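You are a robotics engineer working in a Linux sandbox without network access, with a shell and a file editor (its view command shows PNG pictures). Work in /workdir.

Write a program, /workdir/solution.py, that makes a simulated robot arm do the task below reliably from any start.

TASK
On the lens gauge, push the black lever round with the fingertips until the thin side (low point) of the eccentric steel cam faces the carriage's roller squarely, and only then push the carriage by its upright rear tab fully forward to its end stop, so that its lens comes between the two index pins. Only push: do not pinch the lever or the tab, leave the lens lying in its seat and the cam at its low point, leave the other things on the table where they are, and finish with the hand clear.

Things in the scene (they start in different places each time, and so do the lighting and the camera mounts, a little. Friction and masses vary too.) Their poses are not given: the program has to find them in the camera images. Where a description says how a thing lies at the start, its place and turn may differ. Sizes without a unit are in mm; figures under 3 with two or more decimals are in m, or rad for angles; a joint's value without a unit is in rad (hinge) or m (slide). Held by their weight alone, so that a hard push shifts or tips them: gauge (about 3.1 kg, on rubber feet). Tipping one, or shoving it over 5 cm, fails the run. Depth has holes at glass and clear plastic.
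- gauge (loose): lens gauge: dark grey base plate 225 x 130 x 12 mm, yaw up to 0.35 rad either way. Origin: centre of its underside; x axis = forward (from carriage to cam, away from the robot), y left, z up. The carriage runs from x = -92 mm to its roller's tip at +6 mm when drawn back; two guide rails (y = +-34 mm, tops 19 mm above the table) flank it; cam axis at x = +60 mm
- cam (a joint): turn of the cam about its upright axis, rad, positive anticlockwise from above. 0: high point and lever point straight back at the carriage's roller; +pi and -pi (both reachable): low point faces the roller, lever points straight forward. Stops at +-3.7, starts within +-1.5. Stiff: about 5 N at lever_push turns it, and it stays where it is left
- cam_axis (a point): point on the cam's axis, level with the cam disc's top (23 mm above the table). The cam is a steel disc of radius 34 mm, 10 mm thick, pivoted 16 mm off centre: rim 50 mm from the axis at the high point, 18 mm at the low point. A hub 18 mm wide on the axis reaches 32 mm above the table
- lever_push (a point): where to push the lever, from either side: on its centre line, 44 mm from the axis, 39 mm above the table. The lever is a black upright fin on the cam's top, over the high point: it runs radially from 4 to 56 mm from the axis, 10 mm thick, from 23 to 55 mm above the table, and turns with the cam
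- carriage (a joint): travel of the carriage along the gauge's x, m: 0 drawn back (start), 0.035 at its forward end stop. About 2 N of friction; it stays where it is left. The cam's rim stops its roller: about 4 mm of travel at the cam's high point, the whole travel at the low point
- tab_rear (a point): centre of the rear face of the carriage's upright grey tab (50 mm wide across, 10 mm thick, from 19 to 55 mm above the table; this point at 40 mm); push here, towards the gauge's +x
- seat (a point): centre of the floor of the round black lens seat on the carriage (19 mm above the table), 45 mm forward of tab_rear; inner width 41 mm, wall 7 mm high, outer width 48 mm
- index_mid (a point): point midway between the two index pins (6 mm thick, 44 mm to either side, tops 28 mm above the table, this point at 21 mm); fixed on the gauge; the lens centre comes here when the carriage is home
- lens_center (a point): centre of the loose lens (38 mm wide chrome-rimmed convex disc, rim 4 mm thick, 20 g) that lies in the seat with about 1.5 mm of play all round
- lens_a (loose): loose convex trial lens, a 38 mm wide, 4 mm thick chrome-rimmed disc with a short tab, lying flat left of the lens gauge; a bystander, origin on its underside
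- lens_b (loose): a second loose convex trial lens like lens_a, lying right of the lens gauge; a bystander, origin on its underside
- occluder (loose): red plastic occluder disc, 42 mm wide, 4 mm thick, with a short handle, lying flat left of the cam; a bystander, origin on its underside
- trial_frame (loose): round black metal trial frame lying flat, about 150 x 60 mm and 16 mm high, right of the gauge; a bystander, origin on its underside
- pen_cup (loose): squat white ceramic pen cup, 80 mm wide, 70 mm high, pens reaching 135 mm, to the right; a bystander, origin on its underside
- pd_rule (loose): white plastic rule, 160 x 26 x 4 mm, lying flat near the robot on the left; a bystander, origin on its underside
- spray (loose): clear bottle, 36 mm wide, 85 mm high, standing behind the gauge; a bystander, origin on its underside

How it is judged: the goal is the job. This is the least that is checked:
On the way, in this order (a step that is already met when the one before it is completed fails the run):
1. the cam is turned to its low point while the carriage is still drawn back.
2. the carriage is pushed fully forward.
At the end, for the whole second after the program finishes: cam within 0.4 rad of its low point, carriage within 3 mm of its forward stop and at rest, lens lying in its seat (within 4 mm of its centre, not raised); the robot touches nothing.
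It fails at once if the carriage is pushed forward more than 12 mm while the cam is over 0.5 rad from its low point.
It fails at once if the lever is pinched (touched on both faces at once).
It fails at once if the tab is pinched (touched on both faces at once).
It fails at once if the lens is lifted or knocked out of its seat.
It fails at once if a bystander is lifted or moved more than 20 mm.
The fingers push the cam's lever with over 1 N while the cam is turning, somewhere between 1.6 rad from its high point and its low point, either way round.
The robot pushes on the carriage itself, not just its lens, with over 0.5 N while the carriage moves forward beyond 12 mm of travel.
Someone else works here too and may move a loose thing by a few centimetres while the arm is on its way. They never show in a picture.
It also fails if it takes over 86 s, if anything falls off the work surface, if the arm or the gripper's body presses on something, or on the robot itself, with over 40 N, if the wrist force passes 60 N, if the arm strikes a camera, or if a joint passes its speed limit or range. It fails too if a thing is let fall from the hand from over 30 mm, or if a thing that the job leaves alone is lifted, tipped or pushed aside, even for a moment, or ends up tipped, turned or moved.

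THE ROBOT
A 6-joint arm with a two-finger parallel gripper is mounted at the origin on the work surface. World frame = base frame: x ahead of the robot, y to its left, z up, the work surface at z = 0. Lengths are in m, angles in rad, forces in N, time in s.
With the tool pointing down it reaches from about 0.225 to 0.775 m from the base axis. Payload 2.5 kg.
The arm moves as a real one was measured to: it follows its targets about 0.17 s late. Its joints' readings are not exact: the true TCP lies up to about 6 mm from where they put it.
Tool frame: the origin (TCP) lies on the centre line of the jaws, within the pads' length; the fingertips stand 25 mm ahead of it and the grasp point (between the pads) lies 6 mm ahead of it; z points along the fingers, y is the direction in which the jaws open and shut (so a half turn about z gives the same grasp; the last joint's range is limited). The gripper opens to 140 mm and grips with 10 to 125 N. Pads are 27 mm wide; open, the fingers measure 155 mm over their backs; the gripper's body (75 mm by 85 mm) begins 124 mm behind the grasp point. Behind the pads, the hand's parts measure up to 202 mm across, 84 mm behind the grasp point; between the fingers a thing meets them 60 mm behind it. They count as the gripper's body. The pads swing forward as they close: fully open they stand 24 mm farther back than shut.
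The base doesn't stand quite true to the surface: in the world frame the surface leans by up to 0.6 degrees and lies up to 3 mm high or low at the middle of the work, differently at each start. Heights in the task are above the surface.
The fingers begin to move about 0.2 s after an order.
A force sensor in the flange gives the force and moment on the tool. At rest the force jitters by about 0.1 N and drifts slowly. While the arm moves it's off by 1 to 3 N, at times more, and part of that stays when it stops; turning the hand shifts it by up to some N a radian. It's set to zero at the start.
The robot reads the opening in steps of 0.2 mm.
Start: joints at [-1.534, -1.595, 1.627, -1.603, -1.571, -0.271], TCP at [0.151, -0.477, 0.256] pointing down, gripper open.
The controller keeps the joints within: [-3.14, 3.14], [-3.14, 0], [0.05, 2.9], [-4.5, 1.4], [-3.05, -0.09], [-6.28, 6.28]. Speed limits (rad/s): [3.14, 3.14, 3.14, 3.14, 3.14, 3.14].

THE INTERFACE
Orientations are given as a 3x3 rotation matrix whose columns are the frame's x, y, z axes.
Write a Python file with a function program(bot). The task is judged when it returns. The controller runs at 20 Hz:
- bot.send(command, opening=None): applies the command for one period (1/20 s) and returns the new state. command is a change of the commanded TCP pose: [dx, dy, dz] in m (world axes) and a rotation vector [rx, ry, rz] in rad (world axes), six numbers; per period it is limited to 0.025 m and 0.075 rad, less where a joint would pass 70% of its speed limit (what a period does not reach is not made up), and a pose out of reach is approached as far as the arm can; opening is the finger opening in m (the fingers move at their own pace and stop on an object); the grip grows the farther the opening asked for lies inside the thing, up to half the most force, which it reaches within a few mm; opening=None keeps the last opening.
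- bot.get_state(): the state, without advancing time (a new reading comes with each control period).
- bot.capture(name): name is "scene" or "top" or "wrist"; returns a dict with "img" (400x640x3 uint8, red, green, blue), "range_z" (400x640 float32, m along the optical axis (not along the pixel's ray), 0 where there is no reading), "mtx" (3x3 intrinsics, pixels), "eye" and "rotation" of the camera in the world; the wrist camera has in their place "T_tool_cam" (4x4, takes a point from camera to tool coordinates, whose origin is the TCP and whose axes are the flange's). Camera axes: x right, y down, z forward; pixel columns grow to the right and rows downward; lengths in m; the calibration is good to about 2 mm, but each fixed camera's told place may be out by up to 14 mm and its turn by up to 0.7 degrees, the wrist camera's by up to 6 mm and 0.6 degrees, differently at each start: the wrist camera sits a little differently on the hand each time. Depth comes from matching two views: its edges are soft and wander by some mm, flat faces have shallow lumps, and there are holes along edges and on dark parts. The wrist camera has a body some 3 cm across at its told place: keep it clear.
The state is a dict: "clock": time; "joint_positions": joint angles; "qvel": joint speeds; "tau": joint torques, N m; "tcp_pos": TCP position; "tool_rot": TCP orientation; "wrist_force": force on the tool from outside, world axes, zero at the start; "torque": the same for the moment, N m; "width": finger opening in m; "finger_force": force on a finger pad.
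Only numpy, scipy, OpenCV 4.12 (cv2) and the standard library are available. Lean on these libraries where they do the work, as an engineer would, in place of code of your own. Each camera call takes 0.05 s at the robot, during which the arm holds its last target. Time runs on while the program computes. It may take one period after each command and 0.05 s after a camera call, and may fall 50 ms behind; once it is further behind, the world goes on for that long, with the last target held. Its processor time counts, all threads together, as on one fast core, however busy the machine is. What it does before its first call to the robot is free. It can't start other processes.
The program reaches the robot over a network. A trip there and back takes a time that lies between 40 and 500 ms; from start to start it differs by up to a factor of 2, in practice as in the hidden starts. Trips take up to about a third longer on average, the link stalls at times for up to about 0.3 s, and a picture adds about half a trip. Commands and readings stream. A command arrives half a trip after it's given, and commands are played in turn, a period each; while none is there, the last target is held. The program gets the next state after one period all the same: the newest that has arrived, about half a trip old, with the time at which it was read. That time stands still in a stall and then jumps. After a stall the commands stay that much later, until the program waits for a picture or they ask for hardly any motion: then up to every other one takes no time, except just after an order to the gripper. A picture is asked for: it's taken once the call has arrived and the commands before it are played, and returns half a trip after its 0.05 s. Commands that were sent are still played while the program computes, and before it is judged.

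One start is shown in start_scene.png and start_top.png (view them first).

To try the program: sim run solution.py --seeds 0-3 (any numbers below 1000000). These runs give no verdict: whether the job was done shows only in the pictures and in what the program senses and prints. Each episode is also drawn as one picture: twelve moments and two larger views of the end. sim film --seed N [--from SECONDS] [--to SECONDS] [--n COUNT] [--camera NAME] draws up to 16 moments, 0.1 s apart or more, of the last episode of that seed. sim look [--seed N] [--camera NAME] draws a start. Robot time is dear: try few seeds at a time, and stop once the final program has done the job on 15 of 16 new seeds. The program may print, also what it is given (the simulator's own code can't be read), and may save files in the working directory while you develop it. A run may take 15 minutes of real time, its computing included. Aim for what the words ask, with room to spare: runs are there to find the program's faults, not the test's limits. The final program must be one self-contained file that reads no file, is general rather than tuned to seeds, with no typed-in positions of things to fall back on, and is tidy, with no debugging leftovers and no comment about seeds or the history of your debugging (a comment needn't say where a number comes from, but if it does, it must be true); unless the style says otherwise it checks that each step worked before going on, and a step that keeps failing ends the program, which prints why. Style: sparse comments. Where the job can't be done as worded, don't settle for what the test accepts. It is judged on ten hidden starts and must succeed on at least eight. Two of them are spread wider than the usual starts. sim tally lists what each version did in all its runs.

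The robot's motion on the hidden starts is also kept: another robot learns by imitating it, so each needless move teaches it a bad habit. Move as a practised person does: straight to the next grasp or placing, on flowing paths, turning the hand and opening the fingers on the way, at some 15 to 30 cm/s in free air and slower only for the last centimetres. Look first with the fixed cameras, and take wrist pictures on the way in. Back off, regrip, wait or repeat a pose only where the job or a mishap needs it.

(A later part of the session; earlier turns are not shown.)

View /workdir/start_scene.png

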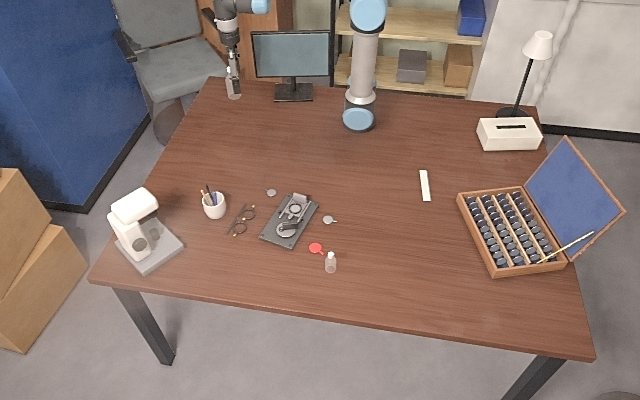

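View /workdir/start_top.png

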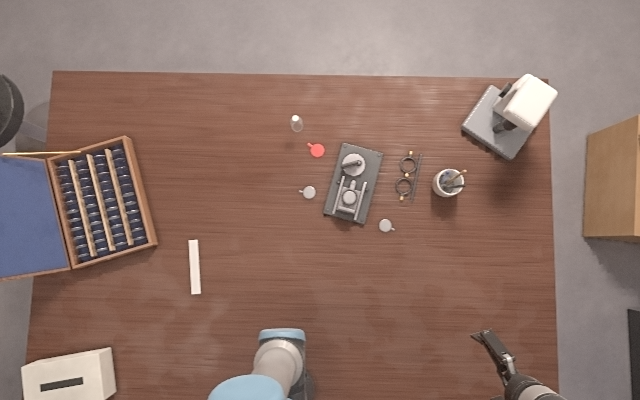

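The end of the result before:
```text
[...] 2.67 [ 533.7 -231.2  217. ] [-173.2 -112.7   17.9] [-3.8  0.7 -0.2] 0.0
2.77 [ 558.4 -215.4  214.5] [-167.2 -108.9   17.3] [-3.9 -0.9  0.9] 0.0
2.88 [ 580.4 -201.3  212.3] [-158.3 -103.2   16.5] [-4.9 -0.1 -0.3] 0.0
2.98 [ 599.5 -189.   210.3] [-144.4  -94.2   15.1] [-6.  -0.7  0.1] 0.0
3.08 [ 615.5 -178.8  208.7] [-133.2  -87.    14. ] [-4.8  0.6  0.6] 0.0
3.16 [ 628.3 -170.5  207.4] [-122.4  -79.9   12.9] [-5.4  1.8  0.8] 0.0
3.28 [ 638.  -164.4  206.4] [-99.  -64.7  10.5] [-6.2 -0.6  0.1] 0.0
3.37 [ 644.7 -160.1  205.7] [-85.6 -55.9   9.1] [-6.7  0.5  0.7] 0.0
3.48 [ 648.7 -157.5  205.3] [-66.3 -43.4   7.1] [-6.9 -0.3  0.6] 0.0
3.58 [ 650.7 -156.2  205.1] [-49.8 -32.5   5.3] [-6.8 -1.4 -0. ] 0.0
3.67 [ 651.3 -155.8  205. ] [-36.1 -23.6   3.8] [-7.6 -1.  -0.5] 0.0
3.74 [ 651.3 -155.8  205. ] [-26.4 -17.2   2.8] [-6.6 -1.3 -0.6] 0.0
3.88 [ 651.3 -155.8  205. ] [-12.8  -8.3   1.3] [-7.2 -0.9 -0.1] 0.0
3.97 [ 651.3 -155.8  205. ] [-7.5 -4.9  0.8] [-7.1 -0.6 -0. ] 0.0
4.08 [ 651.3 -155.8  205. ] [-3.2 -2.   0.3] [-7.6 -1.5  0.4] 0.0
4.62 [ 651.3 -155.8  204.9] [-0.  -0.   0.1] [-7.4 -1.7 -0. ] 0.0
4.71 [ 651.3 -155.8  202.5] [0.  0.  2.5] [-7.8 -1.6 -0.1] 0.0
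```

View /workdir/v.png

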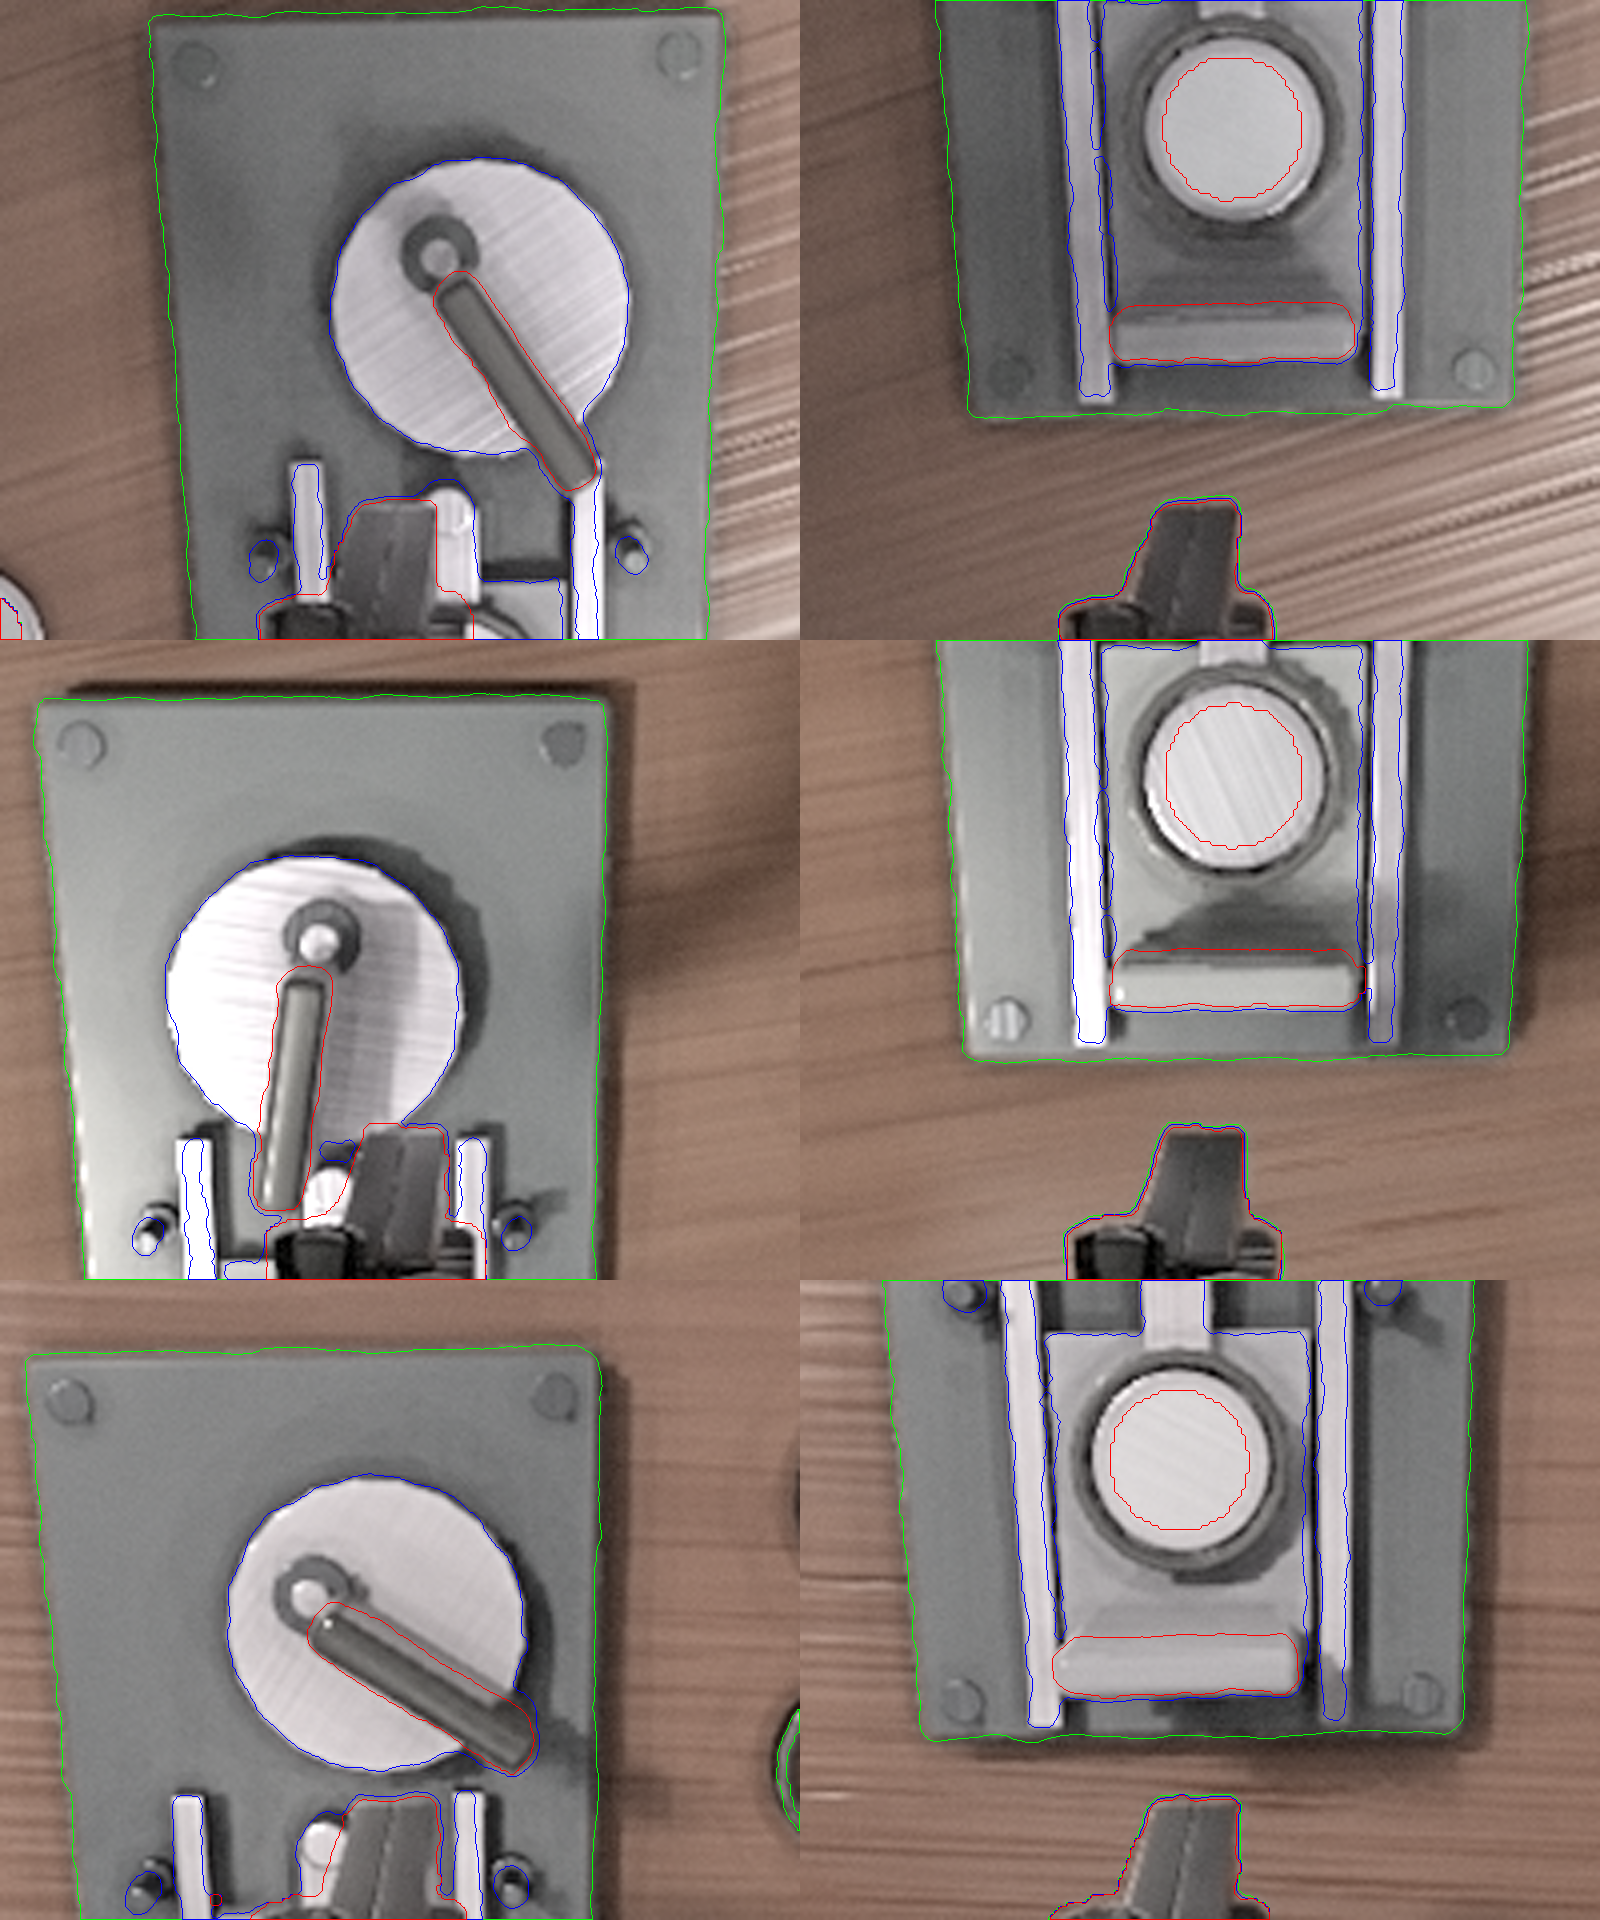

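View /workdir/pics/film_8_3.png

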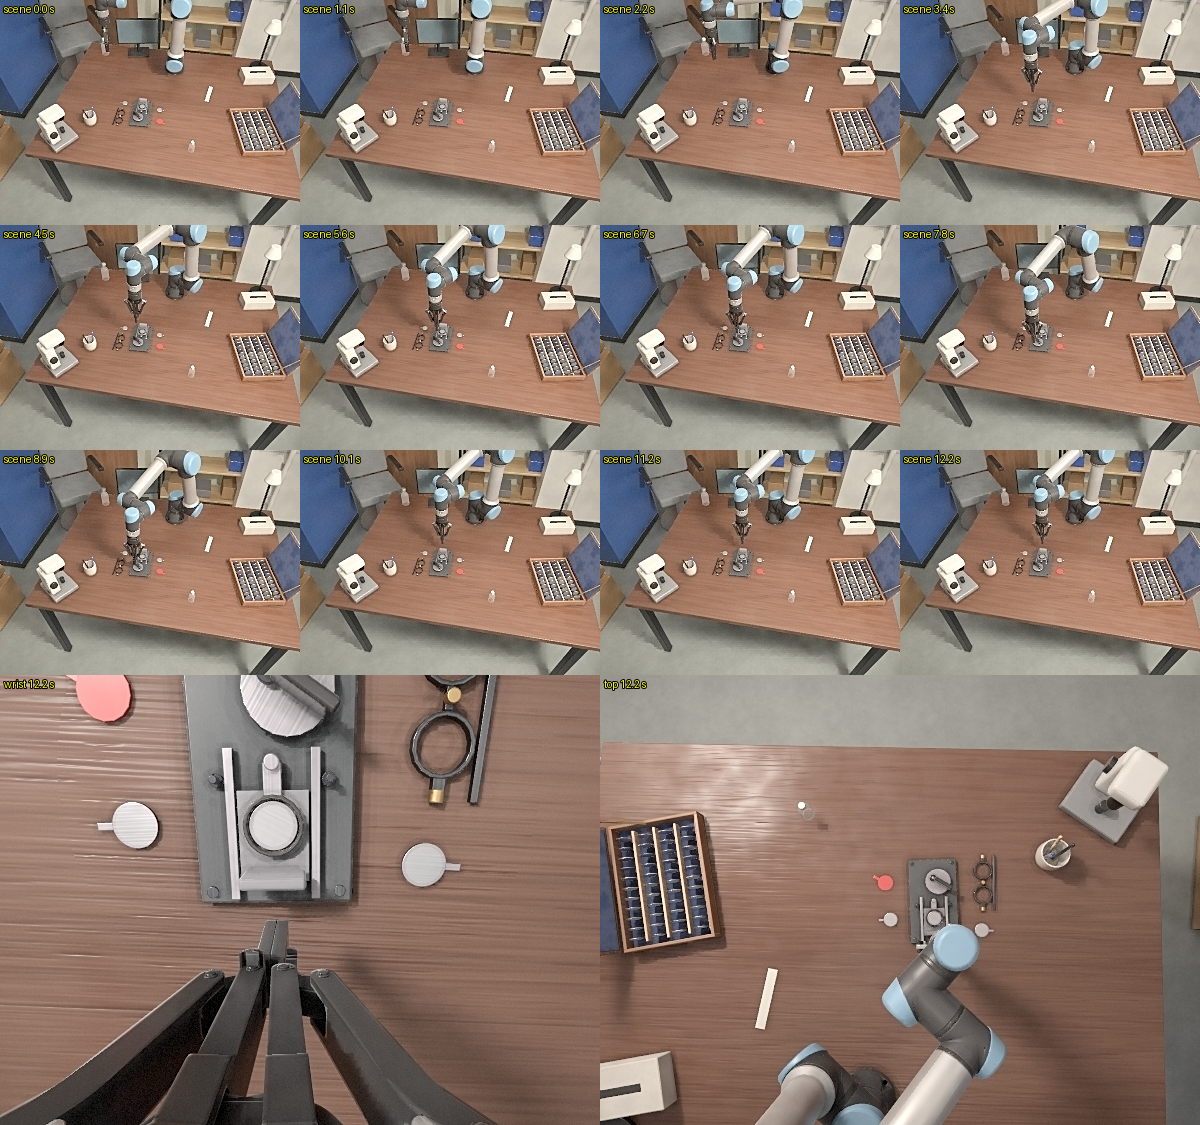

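```bash
cd /workdir; cat > solution.py <<'E'
"""Lens gauge: push the cam round to its low point, then push the carriage home.

The shut fingers are the pusher. The hand points down, its camera towards the gauge's front.
"""
from typing import NamedTuple

import cv2
import numpy as np
from scipy import ndimage
from scipy.optimize import least_squares

cv2.setNumThreads(1)

PERIOD = 0.05
TRIES = 3

# The gauge, in its own frame (m).
PLATE_HALF, PLATE_TOP = (0.1125, 0.065), 0.012
CAM_AXIS = np.array([0.060, 0.0])
DISC_RADIUS, DISC_OFFSET, DISC_TOP = 0.034, 0.016, 0.023
LEVER_HALF, LEVER_MID = (0.026, 0.005), 0.030
TAB_HALF, TAB_REAR = (0.005, 0.025), -0.092
DECK_TOP, FIN_TOP = 0.019, 0.055
SEAT_X, LENS_TOP = TAB_REAR + 0.045, 0.024
STROKE = 0.035

# The shut fingers; heights are the fingertips' above the table.
TIP_AHEAD = 0.025
TIP_HALF = np.array([0.0135, 0.0075])
PUSH_HEIGHT, CLEAR_HEIGHT, LOOK_HEIGHT, TRANSIT_HEIGHT = 0.034, 0.075, 0.088, 0.165
ENTRY_GAP = 0.008

FAST, BRISK, NEAR, PUSH, SLOW, CREEP = 0.28, 0.18, 0.11, 0.065, 0.03, 0.006
CAM_TOLERANCE, TRAVEL_TOLERANCE, LENS_TOLERANCE = 0.10, 0.002, 0.004
BUMP_FORCE, JAM_FORCE, STOP_FORCE = 15.0, 22.0, 6.0


class Failure(Exception):
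    pass


def rot2(angle):
    c, s = np.cos(angle), np.sin(angle)
    return np.array([[c, -s], [s, c]])


def wrap(angle):
    return (angle + np.pi) % (2 * np.pi) - np.pi


class Gauge(NamedTuple):
    xy: np.ndarray
    yaw: float
    floor: float
    cam: float = np.nan

    def local(self, points):
        return (points[..., :2] - self.xy) @ rot2(self.yaw)

    def pose(self, x, y, height):
        """TCP pose (x, y, z, yaw) that puts the fingertips at a point of the gauge."""
        return np.r_[self.xy + rot2(self.yaw) @ [x, y], self.floor + height + TIP_AHEAD, self.yaw]

    @property
    def cam_error(self):
        return wrap(np.pi - self.cam)


# ---------------------------------------------------------------- seeing

def unproject(shot):
    """Camera-frame point of each pixel; a hole takes its nearest reading."""
    depth, k = shot["range_z"], shot["mtx"]
    nearest = ndimage.distance_transform_edt(depth <= 0, return_distances=False, return_indices=True)
    z = cv2.medianBlur(depth[tuple(nearest)], 3)
    v, u = np.ogrid[:z.shape[0], :z.shape[1]]
    return np.dstack([(u - k[0, 2]) / k[0, 0] * z, (v - k[1, 2]) / k[1, 1] * z, z])


def mount_error(points):
    """Sideways error of the wrist camera's told place, from the shut pads (tool frame)."""
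    pad = points[np.abs(points[..., 2]) < 0.012]
    pad = pad[(np.abs(pad[:, 0] - TIP_HALF[0]) < 0.014) & (np.abs(pad[:, 1]) < 0.022)]
    if len(pad) < 40:
        raise Failure("the wrist camera does not see the shut fingers")
    face = np.median(pad[:, 0])
    pad = pad[np.abs(pad[:, 0] - face) < 0.003]
    return np.array([face - TIP_HALF[0], pad[:, 1].mean(), 0.0])


class View:
    """A depth picture as world x, y and height above the table."""

    def __init__(self, points, eye, holes):
        low = points[::6, ::6].reshape(-1, 3)
        low = low[np.abs(low[:, 2]) < 0.045]
        basis = np.c_[low[:, :2], np.ones(len(low))]
        self.plane = np.array([0.0, 0.0, np.median(low[:, 2])])
        for band in (0.02, 0.01, 0.006, 0.004, 0.003):
            keep = np.abs(basis @ self.plane - low[:, 2]) < band
            self.plane = np.linalg.lstsq(basis[keep], low[keep, 2], rcond=None)[0]
        points[..., 2] -= self.floor(points)
        self.points, self.height, self.holes = points, points[..., 2], holes
        self.eye = eye - [0, 0, self.floor(eye)]
        tall = (self.height > FIN_TOP + 0.015).astype(np.uint8)
        self.usable = cv2.dilate(tall, np.ones((9, 9), np.uint8)) == 0

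    @classmethod
    def fixed(cls, shot):
        return cls(unproject(shot) @ shot["rotation"].T + shot["eye"], shot["eye"], shot["range_z"] <= 0)

    @classmethod
    def wrist(cls, shot, state):
        mount, turn = shot["T_tool_cam"], state["tool_rot"]
        points = unproject(shot) @ mount[:3, :3].T + mount[:3, 3]
        origin = state["tcp_pos"] - turn @ mount_error(points)
        return cls(points @ turn.T + origin, origin + turn @ mount[:3, 3], shot["range_z"] <= 0)

    def floor(self, points):
        return points[..., 0] * self.plane[0] + points[..., 1] * self.plane[1] + self.plane[2]

    def at_height(self, points, height):
        """Where the rays through the points cross a height."""
        rays = points - self.eye
        return self.eye + rays * (height - self.eye[2]) / rays[:, 2:]

    def outline(self, bottom, top):
        """Rays along the half-way contour of a step, cut half-way up and at its top."""
        level = (bottom + top) / 2
        above = (self.height > level).astype(np.uint8)
        cross = cv2.getStructuringElement(cv2.MORPH_CROSS, (3, 3))
        edge = self.points[(cv2.morphologyEx(above, cv2.MORPH_GRADIENT, cross) > 0) & self.usable]
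        return np.stack([self.at_height(edge, level), self.at_height(edge, top)])


def box_distance(points, centre, half):
    return (np.abs(points - centre) - half).max(axis=-1)


def plate_distance(points, _cam):
    return box_distance(points, 0.0, PLATE_HALF)


def disc_distance(points, cam):
    return np.linalg.norm((points - CAM_AXIS) @ rot2(cam) + [DISC_OFFSET, 0], axis=-1) - DISC_RADIUS


def lever_distance(points, cam):
    return box_distance((points - CAM_AXIS) @ rot2(cam), [-LEVER_MID, 0], LEVER_HALF)


def tab_distance(points, travel):
    return box_distance(points, [TAB_REAR + TAB_HALF[0] + travel, 0], TAB_HALF)


def rough_relief(points):
    relief = np.zeros(points.shape[:-1], np.float32)
    relief[box_distance(points, 0.0, PLATE_HALF) < 0] = PLATE_TOP
    relief[box_distance(points, [-0.055, 0], (0.04, 0.037)) < 0] = DECK_TOP
    relief[np.linalg.norm(points - CAM_AXIS, axis=-1) < 0.03] = DISC_TOP
    relief[tab_distance(points, 0.0) < 0] = DISC_TOP
    return relief


def search(view, centre, reach):
    """Best match of the gauge's relief within reach of centre, or None if there is no good one."""
    cell, half = 0.005, np.array([30, 24])
    size = 2 * (np.round(np.asarray(reach) / cell).astype(int) + half) + 1
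    corner = centre - size * cell / 2
    points = view.points[view.usable & (np.abs(view.points[..., 0] - centre[0]) < size[0] * cell / 2)
                         & (np.abs(view.points[..., 1] - centre[1]) < size[1] * cell / 2)]
    index = np.ravel_multi_index(((points[:, :2] - corner) / cell).astype(int).T, size, mode="clip")
    count = np.bincount(index, minlength=size.prod())
    total = np.bincount(index, np.clip(points[:, 2], -0.005, DISC_TOP), size.prod())
    seen = (count > 0).reshape(size).astype(np.float32)
    relief = (total / np.maximum(count, 1)).reshape(size).astype(np.float32)

    # Normalised correlation over the cells that were seen.
    grid = np.dstack(np.mgrid[-half[0]:half[0] + 1, -half[1]:half[1] + 1]) * cell
    ones = np.ones(grid.shape[:2], np.float32)
    cover = np.maximum(cv2.matchTemplate(seen, ones, cv2.TM_CCORR), 1)

    def mean(image, template):
        return cv2.matchTemplate(image, template, cv2.TM_CCORR) / cover

    relief_mean = mean(relief, ones)
    relief_var = np.maximum(mean(relief ** 2, ones) - relief_mean ** 2, 1e-5)
    best, found = 0.65, None
    for yaw in np.linspace(-0.7, 0.7, 15):
        model = rough_relief(grid @ rot2(yaw))
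        model_mean = mean(seen, model)
        model_var = np.maximum(mean(seen, model ** 2) - model_mean ** 2, 1e-5)
        score = (mean(relief, model) - relief_mean * model_mean) / np.sqrt(relief_var * model_var)
        score[cover < 0.25 * ones.size] = 0
        _, peak, _, (column, row) = cv2.minMaxLoc(score)
        if peak > best:
            xy = corner + (half + [row, column] + 0.5) * cell
            best, found = peak, Gauge(xy, yaw, view.floor(xy))
    return found


def rough_cam(view, gauge):
    """Cam angle from the lever's top; NaN if that is out of sight."""
    fin = CAM_AXIS - gauge.local(view.points[view.usable & (view.height > 0.037)])
    radius = np.linalg.norm(fin, axis=1)
    fin = fin[(radius > 0.014) & (radius < 0.065)]
    return np.arctan2(*np.median(fin, axis=0)[::-1]) if len(fin) >= 12 else np.nan


def refine(view, gauge):
    """Fit pose and cam angle to the outlines of plate, disc and lever."""
    parts = [(plate_distance, view.outline(0.0, PLATE_TOP)),
             (disc_distance, view.outline(PLATE_TOP, DISC_TOP)),
             (lever_distance, view.outline(DISC_TOP, FIN_TOP))]

    def misses(p, distance, rays):
        return distance((rays[..., :2] - p[:2]) @ rot2(p[2]), p[3]).min(axis=0)

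    p = np.r_[gauge.xy, gauge.yaw, gauge.cam]
    for gate in (0.012, 0.004):
        near = [(distance, rays[:, np.abs(misses(p, distance, rays)) < gate]) for distance, rays in parts]
        if min(rays.shape[1] for _, rays in near) < 50:
            return gauge._replace(cam=np.nan)
        p = least_squares(lambda q: np.concatenate([misses(q, *part) for part in near]), p, loss="cauchy",
                          f_scale=gate / 3, x_scale=[1, 1, 10, 25], ftol=1e-4, max_nfev=15).x
    return Gauge(p[:2], p[2], gauge.floor, wrap(p[3]))


def carriage_travel(view, gauge):
    top = gauge.local(view.points[view.usable & (view.height > FIN_TOP - 0.008)])
    top = top[box_distance(top, [TAB_REAR + 0.022, 0], (0.035, 0.03)) < 0]
    if len(top) < 50:
        raise Failure("the carriage's tab is out of sight")
    guess = np.median(top[:, 0]) - TAB_HALF[0] - TAB_REAR
    rays = gauge.local(view.outline(DECK_TOP, FIN_TOP))
    rays = rays[:, np.abs(tab_distance(rays, guess).min(axis=0)) < 0.004]
    return least_squares(lambda p: tab_distance(rays, p[0]).min(axis=0), [guess], method="lm").x[0]


def lens_seated(view, gauge, travel):
    """The lens's glass shows as a round hole in the depth."""
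    glass = cv2.morphologyEx(view.holes.astype(np.uint8), cv2.MORPH_OPEN, np.ones((9, 9), np.uint8)) > 0
    offsets = gauge.local(view.at_height(view.points[glass & view.usable], LENS_TOP)) - [SEAT_X + travel, 0]
    offsets = offsets[np.linalg.norm(offsets, axis=1) < 0.03]
    return len(offsets) > 100 and np.linalg.norm(offsets.mean(axis=0)) < LENS_TOLERANCE


def survey(bot):
    for camera in ("top", "scene", "top"):
        view = View.fixed(bot.capture(camera))
        gauge = search(view, np.array([0.5, 0.0]), (0.3, 0.5))  # the workspace in front of the arm
        if gauge is not None:
            return gauge._replace(cam=np.nan_to_num(rough_cam(view, gauge)))
    raise Failure("the fixed cameras do not show the gauge")


def inspect(arm, gauge):
    """Measure the gauge with the wrist camera, from farther off if it has moved out of view."""
    for attempt in range(TRIES):
        if attempt:
            arm.travel([(gauge.pose(-0.06, 0, TRANSIT_HEIGHT), BRISK)])
        view = arm.look()
        found = search(view, gauge.xy, (0.09, 0.09))
        if found is None:
            continue
        gauge = found._replace(floor=view.floor(arm.target), cam=rough_cam(view, found))
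        if np.isfinite(gauge.cam):
            gauge = refine(view, gauge)
        if np.isfinite(gauge.cam):
            return gauge, view
    raise Failure("the wrist camera does not show the gauge and its lever")


# ---------------------------------------------------------------- moving

class Arm:
    """Streams poses (x, y, z, yaw) of the downward-pointing, shut hand."""

    def __init__(self, bot):
        self.bot = bot
        self.state = bot.get_state()
        self.target = self.pose()
        self.forces = [self.state["wrist_force"]]
        self.bias = np.zeros(3)

    def pose(self):
        turn = self.state["tool_rot"]
        return np.r_[self.state["tcp_pos"], np.arctan2(turn[1, 0], turn[0, 0])]

    def force(self):
        return np.mean(self.forces[-3:], axis=0) - self.bias

    def step(self, pose):
        dx, dy, dz, turn = pose - self.target
        self.state = self.bot.send([dx, dy, dz, 0.0, 0.0, turn], 0.0)
        self.target = pose
        self.forces.append(self.state["wrist_force"])

    def hold(self, periods):
        for _ in range(periods):
            self.step(self.target)

    def follow(self, legs, limit=np.inf, blend=0.4):
        """Flow through (pose, speed) legs; returns False, cut short, if the force passes limit."""
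        poses = np.array([self.target] + [pose for pose, _ in legs])
        steps = np.diff(poses, axis=0)
        spans = np.linalg.norm(steps[:, :3], axis=1) / [speed for _, speed in legs]
        times = np.r_[0, np.cumsum(np.maximum(spans, np.abs(steps[:, 3]) / 0.9) + 1e-6)]
        ticks = np.arange(-blend / 2 + PERIOD, times[-1] + blend / 2, PERIOD)
        path = np.column_stack([np.interp(ticks, times, column) for column in poses.T])
        window = np.hanning(round(blend / PERIOD) + 1)
        for pose in ndimage.convolve1d(path, window / window.sum(), axis=0, mode="nearest")[1:]:
            self.step(pose)
            if np.linalg.norm(self.force()) > limit:
                return False
        return True

    def relieve(self):
        """Take back the commands that were under way when the force rose."""
        self.follow([(self.pose(), FAST)], blend=0.1)

    def travel(self, legs, blend=0.4):
        if not self.follow(legs, 30.0, blend):
            self.relieve()
            raise Failure("the hand ran into something")

    def look(self):
        """A wrist view from a standstill in free air, where the force is zeroed too."""
        self.hold(3)
        for _ in range(TRIES):
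            shot = self.bot.capture("wrist")
            self.state = self.bot.get_state()
            if np.abs(self.state["qvel"]).max() < 0.02:
                break
        self.bias = self.state["wrist_force"]
        self.forces = [self.bias]
        return View.wrist(shot, self.state)


def beside_lever(cam, sense, gap=0.0):
    """Centre of the fingers in the gauge's frame, gap behind a lever that turns with this sense."""
    along, ahead = rot2(cam) @ [-1, 0], rot2(cam) @ [0, -sense]
    # The pads' touching corner goes from an inner to an outer one, so the path draws inward.
    radius = np.interp(sense * cam, [0, np.pi / 2, np.pi], [0.044, 0.042, 0.036])
    return CAM_AXIS + radius * along - (LEVER_HALF[1] + TIP_HALF @ np.abs(ahead) + gap) * ahead


def approach(arm, gauge, sense):
    hover = gauge.pose(*beside_lever(gauge.cam, sense, ENTRY_GAP), LOOK_HEIGHT)
    back = arm.target[:2] - hover[:2]
    brow = hover + np.r_[0.08 * back / np.linalg.norm(back), TRANSIT_HEIGHT - LOOK_HEIGHT, 0]
    arm.travel([(brow, FAST), (hover, BRISK)], blend=0.6)


def turn_cam(arm, gauge, sense):
    """Sweep the lever round to the front, then head for the tab as far as the cam stays in view."""
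    entry = beside_lever(gauge.cam, sense, ENTRY_GAP)
    legs = [(gauge.pose(*entry, CLEAR_HEIGHT), NEAR), (gauge.pose(*entry, PUSH_HEIGHT), NEAR)]
    for cam in np.linspace(gauge.cam, sense * np.pi, 40):
        speed = PUSH if sense * cam < np.pi - 0.15 else SLOW
        legs.append((gauge.pose(*beside_lever(cam, sense), PUSH_HEIGHT), speed))
    if arm.follow(legs, JAM_FORCE):
        exit_point = beside_lever(sense * np.pi, sense, ENTRY_GAP)
        legs = [(gauge.pose(*exit_point, PUSH_HEIGHT + 0.004), PUSH)]
    else:
        print("The fingers met too much resistance at the lever.")
        arm.relieve()
        exit_point, legs = gauge.local(arm.target), []
        arm.follow([(gauge.pose(*exit_point, CLEAR_HEIGHT), NEAR)])
    arm.travel(legs + [(gauge.pose(*exit_point, CLEAR_HEIGHT), BRISK), (gauge.pose(-0.06, 0, 0.1), FAST)])


def push_carriage(arm, gauge, travel):
    """Push the tab until the end stop is felt, then withdraw up and back."""
    def behind_tab(position, height=PUSH_HEIGHT):
        return gauge.pose(TAB_REAR - TIP_HALF[0] + position, 0, height)

    entry = travel - ENTRY_GAP - 0.002
    if arm.follow([(behind_tab(entry, CLEAR_HEIGHT), BRISK), (behind_tab(entry), NEAR),
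                   (behind_tab(STROKE - 0.008), PUSH), (behind_tab(STROKE - 0.001), SLOW)], BUMP_FORCE):
        arm.follow([(behind_tab(STROKE + 0.004), CREEP)], STOP_FORCE, blend=0.1)
    else:
        arm.relieve()
    reached = gauge.local(arm.target)[0] - TAB_REAR + TIP_HALF[0]
    height = arm.target[2] - gauge.floor - TIP_AHEAD
    arm.follow([(behind_tab(reached - 0.01, height + 0.004), PUSH), (behind_tab(reached - 0.018, 0.13), BRISK)])


def do_job(bot):
    gauge = survey(bot)
    arm = Arm(bot)
    sense = 1 if gauge.cam >= 0 else -1
    approach(arm, gauge, sense)
    gauge, _ = inspect(arm, gauge)

    for _ in range(TRIES):
        if sense * gauge.cam < -0.3:
            sense = -sense
        turn_cam(arm, gauge, sense)
        gauge, _ = inspect(arm, gauge)
        print(f"Cam {gauge.cam_error:+.3f} rad from its low point.")
        if abs(gauge.cam_error) < CAM_TOLERANCE:
            break
    else:
        raise Failure("the cam does not come to its low point")

    travel = 0.0
    for _ in range(TRIES):
        push_carriage(arm, gauge, travel)
        gauge, view = inspect(arm, gauge)
        travel = carriage_travel(view, gauge)
        print(f"Carriage at {travel * 1e3:.1f} of {STROKE * 1e3:.0f} mm.")
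        if not lens_seated(view, gauge, travel):
            raise Failure("the lens is not seen in its seat")
        if travel > STROKE - TRAVEL_TOLERANCE:
            return
    raise Failure("the carriage does not reach its end stop")


def program(bot):
    try:
        do_job(bot)
        print("Done: cam at its low point, carriage home, lens seated, hand clear.")
    except Failure as failure:
        print(f"Stopped: {failure}.")
E
cat > t1.py <<'E'
from solution import *
import pickle,glob,time
np.set_printoptions(precision=1,suppress=True)
for f in sorted(glob.glob('data/p[01]_*')):
    d=pickle.load(open(f,'rb'));print(f)
    for n in('scene','top'):
        t=time.process_time();v=View.fixed(d[n]);g=search(v,np.array([.5,0]),(.3,.5));print(' ',n,g and (g.xy*1e3,round(g.yaw,2),round(rough_cam(v,g),2)),time.process_time()-t)
    for i,(c,s) in enumerate(d.get('w',[])[1:]):
        t=time.process_time();v=View.wrist(c,s);t1=time.process_time();h=search(v,g.xy+.03,(.09,.09));h0=h=h._replace(cam=rough_cam(v,h));t2=time.process_time()
        if np.isfinite(h.cam):h=refine(v,h)
        t3=time.process_time();T=c['T_tool_cam']
        print('   ',h0.xy*1e3,h.xy*1e3,'%.3f %.3f (%.2f)'%(h.yaw,h.cam,h0.cam),mount_error(unproject(c)@T[:3,:3].T+T[:3,3])*1e3,np.diff([t,t1,t2,t3])*1e3,(carriage_travel(v,h)*1e3,lens_seated(v,h,0)) if i==3 else '',round(np.hypot(*s['tcp_pos'][:2]),3),round(s['joint_positions'][2],2))
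E
OPENBLAS_NUM_THREADS=1 python3 t1.py
```

```text
data/p0_406066.pkl
  scene (array([610.,  45.]), np.float64(0.3), np.float64(0.48)) 0.059567913999999944
  top (array([595.,  70.]), np.float64(0.3), np.float64(0.49)) 0.04568460699999999
data/p0_412174.pkl
  scene (array([500.,  50.]), np.float64(-0.3), np.float64(1.93)) 0.04588807699999997
  top (array([530.,  40.]), np.float64(-0.3), np.float64(1.36)) 0.04469160800000005
data/p0_415368.pkl
  scene (array([ 510., -170.]), np.float64(0.0), np.float64(1.4)) 0.046031738000000044
  top (array([ 520., -175.]), np.float64(0.0), np.float64(0.93)) 0.04313434599999999
data/p0_424543.pkl
  scene (array([ 630., -125.]), np.float64(-0.3), np.float64(0.49)) 0.0428555570000001
  top (array([ 650., -130.]), np.float64(-0.3), np.float64(0.36)) 0.04523255700000006
data/p1_407338.pkl
  scene (array([475., 110.]), np.float64(-0.3), np.float64(0.64)) 0.04816119900000004
  top (array([495., 120.]), np.float64(-0.3), np.float64(0.52)) 0.04304034600000006
    [505. 115.] [505.4 114.4] -0.282 0.578 (0.60) [0.5 2.1 0. ] [20.  37.6 14.8]  0.525 1.68
    [500. 115.] [504.7 113.7] -0.284 0.586 (0.67) [0.9 1.3 0. ] [19.  41.2 15.9]  0.525 1.87
    [505. 115.] [505. 115.] -0.300 nan (nan) [0.8 1.2 0. ] [22.2 37.2  0. ]  0.592 1.68
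    [505. 115.] [505.3 115.4] -0.280 0.570 (0.53) [1.  1.4 0. ] [17.8 37.6 14.1] (np.float64(-0.2704452791182072), np.True_) 0.414 2.15
data/p1_412191.pkl
  scene (array([540.,  80.]), np.float64(-0.2), np.float64(-0.55)) 0.04408791699999992
  top (array([565.,  95.]), np.float64(-0.2), np.float64(-0.09)) 0.04355313599999988
    [560.  95.] [566.   92.4] -0.147 -0.152 (-0.06) [4.8 3.2 0. ] [26.1 36.5 14. ]  0.584 1.52
    [565.  95.] [565.8  92.5] -0.145 -0.154 (-0.11) [4.6 3.1 0. ] [19.  37.4 15.4]  0.584 1.7
    [565.  90.] [565.  90.] -0.100 nan (nan) [4.8 3.1 0. ] [18.9 36.7  0. ]  0.672 1.42
    [565.  95.] [566.5  93.4] -0.145 -0.131 (-0.07) [4.6 3.1 0. ] [19.3 38.  16.8] (np.float64(-0.05584557660798873), np.True_) 0.459 2.04
data/p1_415368.pkl
  scene (array([ 515., -170.]), np.float64(0.1), np.float64(1.14)) 0.041397656000000005
  top (array([ 520., -175.]), np.float64(0.0), np.float64(0.93)) 0.04373374699999988
    [ 520. -165.] [ 521.7 -166.2] 0.067 0.971 (1.06) [0.4 1.2 0. ] [20.  37.3 14.3]  0.571 1.56
    [ 520. -165.] [ 521.9 -166.1] 0.063 0.987 (1.09) [0.3 1.6 0. ] [18.9 39.3 16.9]  0.571 1.74
    [ 520. -170.] [ 520. -170.] 0.100 nan (nan) [0.4 1.4 0. ] [20.1 38.8  0. ]  0.651 1.5
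    [ 520. -165.] [ 522.1 -165.6] 0.063 0.964 (0.97) [0.3 1.5 0. ] [19.  38.5 17.2] (np.float64(-0.843756010546925), np.True_) 0.44 2.09
data/p1_443913.pkl
  scene (array([ 635., -155.]), np.float64(0.0), np.float64(-1.15)) 0.046526287999999916
  top (array([ 635., -155.]), np.float64(-0.1), np.float64(-0.65)) 0.04443858700000014
    [ 640. -150.] [ 644.8 -152.8] -0.080 -0.567 (-0.59) [-0.4  4.7  0. ] [20.1 38.3 13.3]  0.67 1.25
    [ 645. -155.] [ 644.6 -154.3] -0.080 -0.568 (-0.58) [-0.2  3.4  0. ] [21.1 39.2 15.8]  0.67 1.43
    [ 645. -155.] [ 645. -155.] -0.100 nan (nan) [-0.2  3.3  0. ] [23.  40.7  0. ]  0.753 1.11
    [ 645. -155.] [ 645.4 -153.4] -0.078 -0.556 (-0.56) [-0.4  3.5  0. ] [19.4 40.7 16.8] (np.float64(-0.125467185323492), np.True_) 0.537 1.84
```

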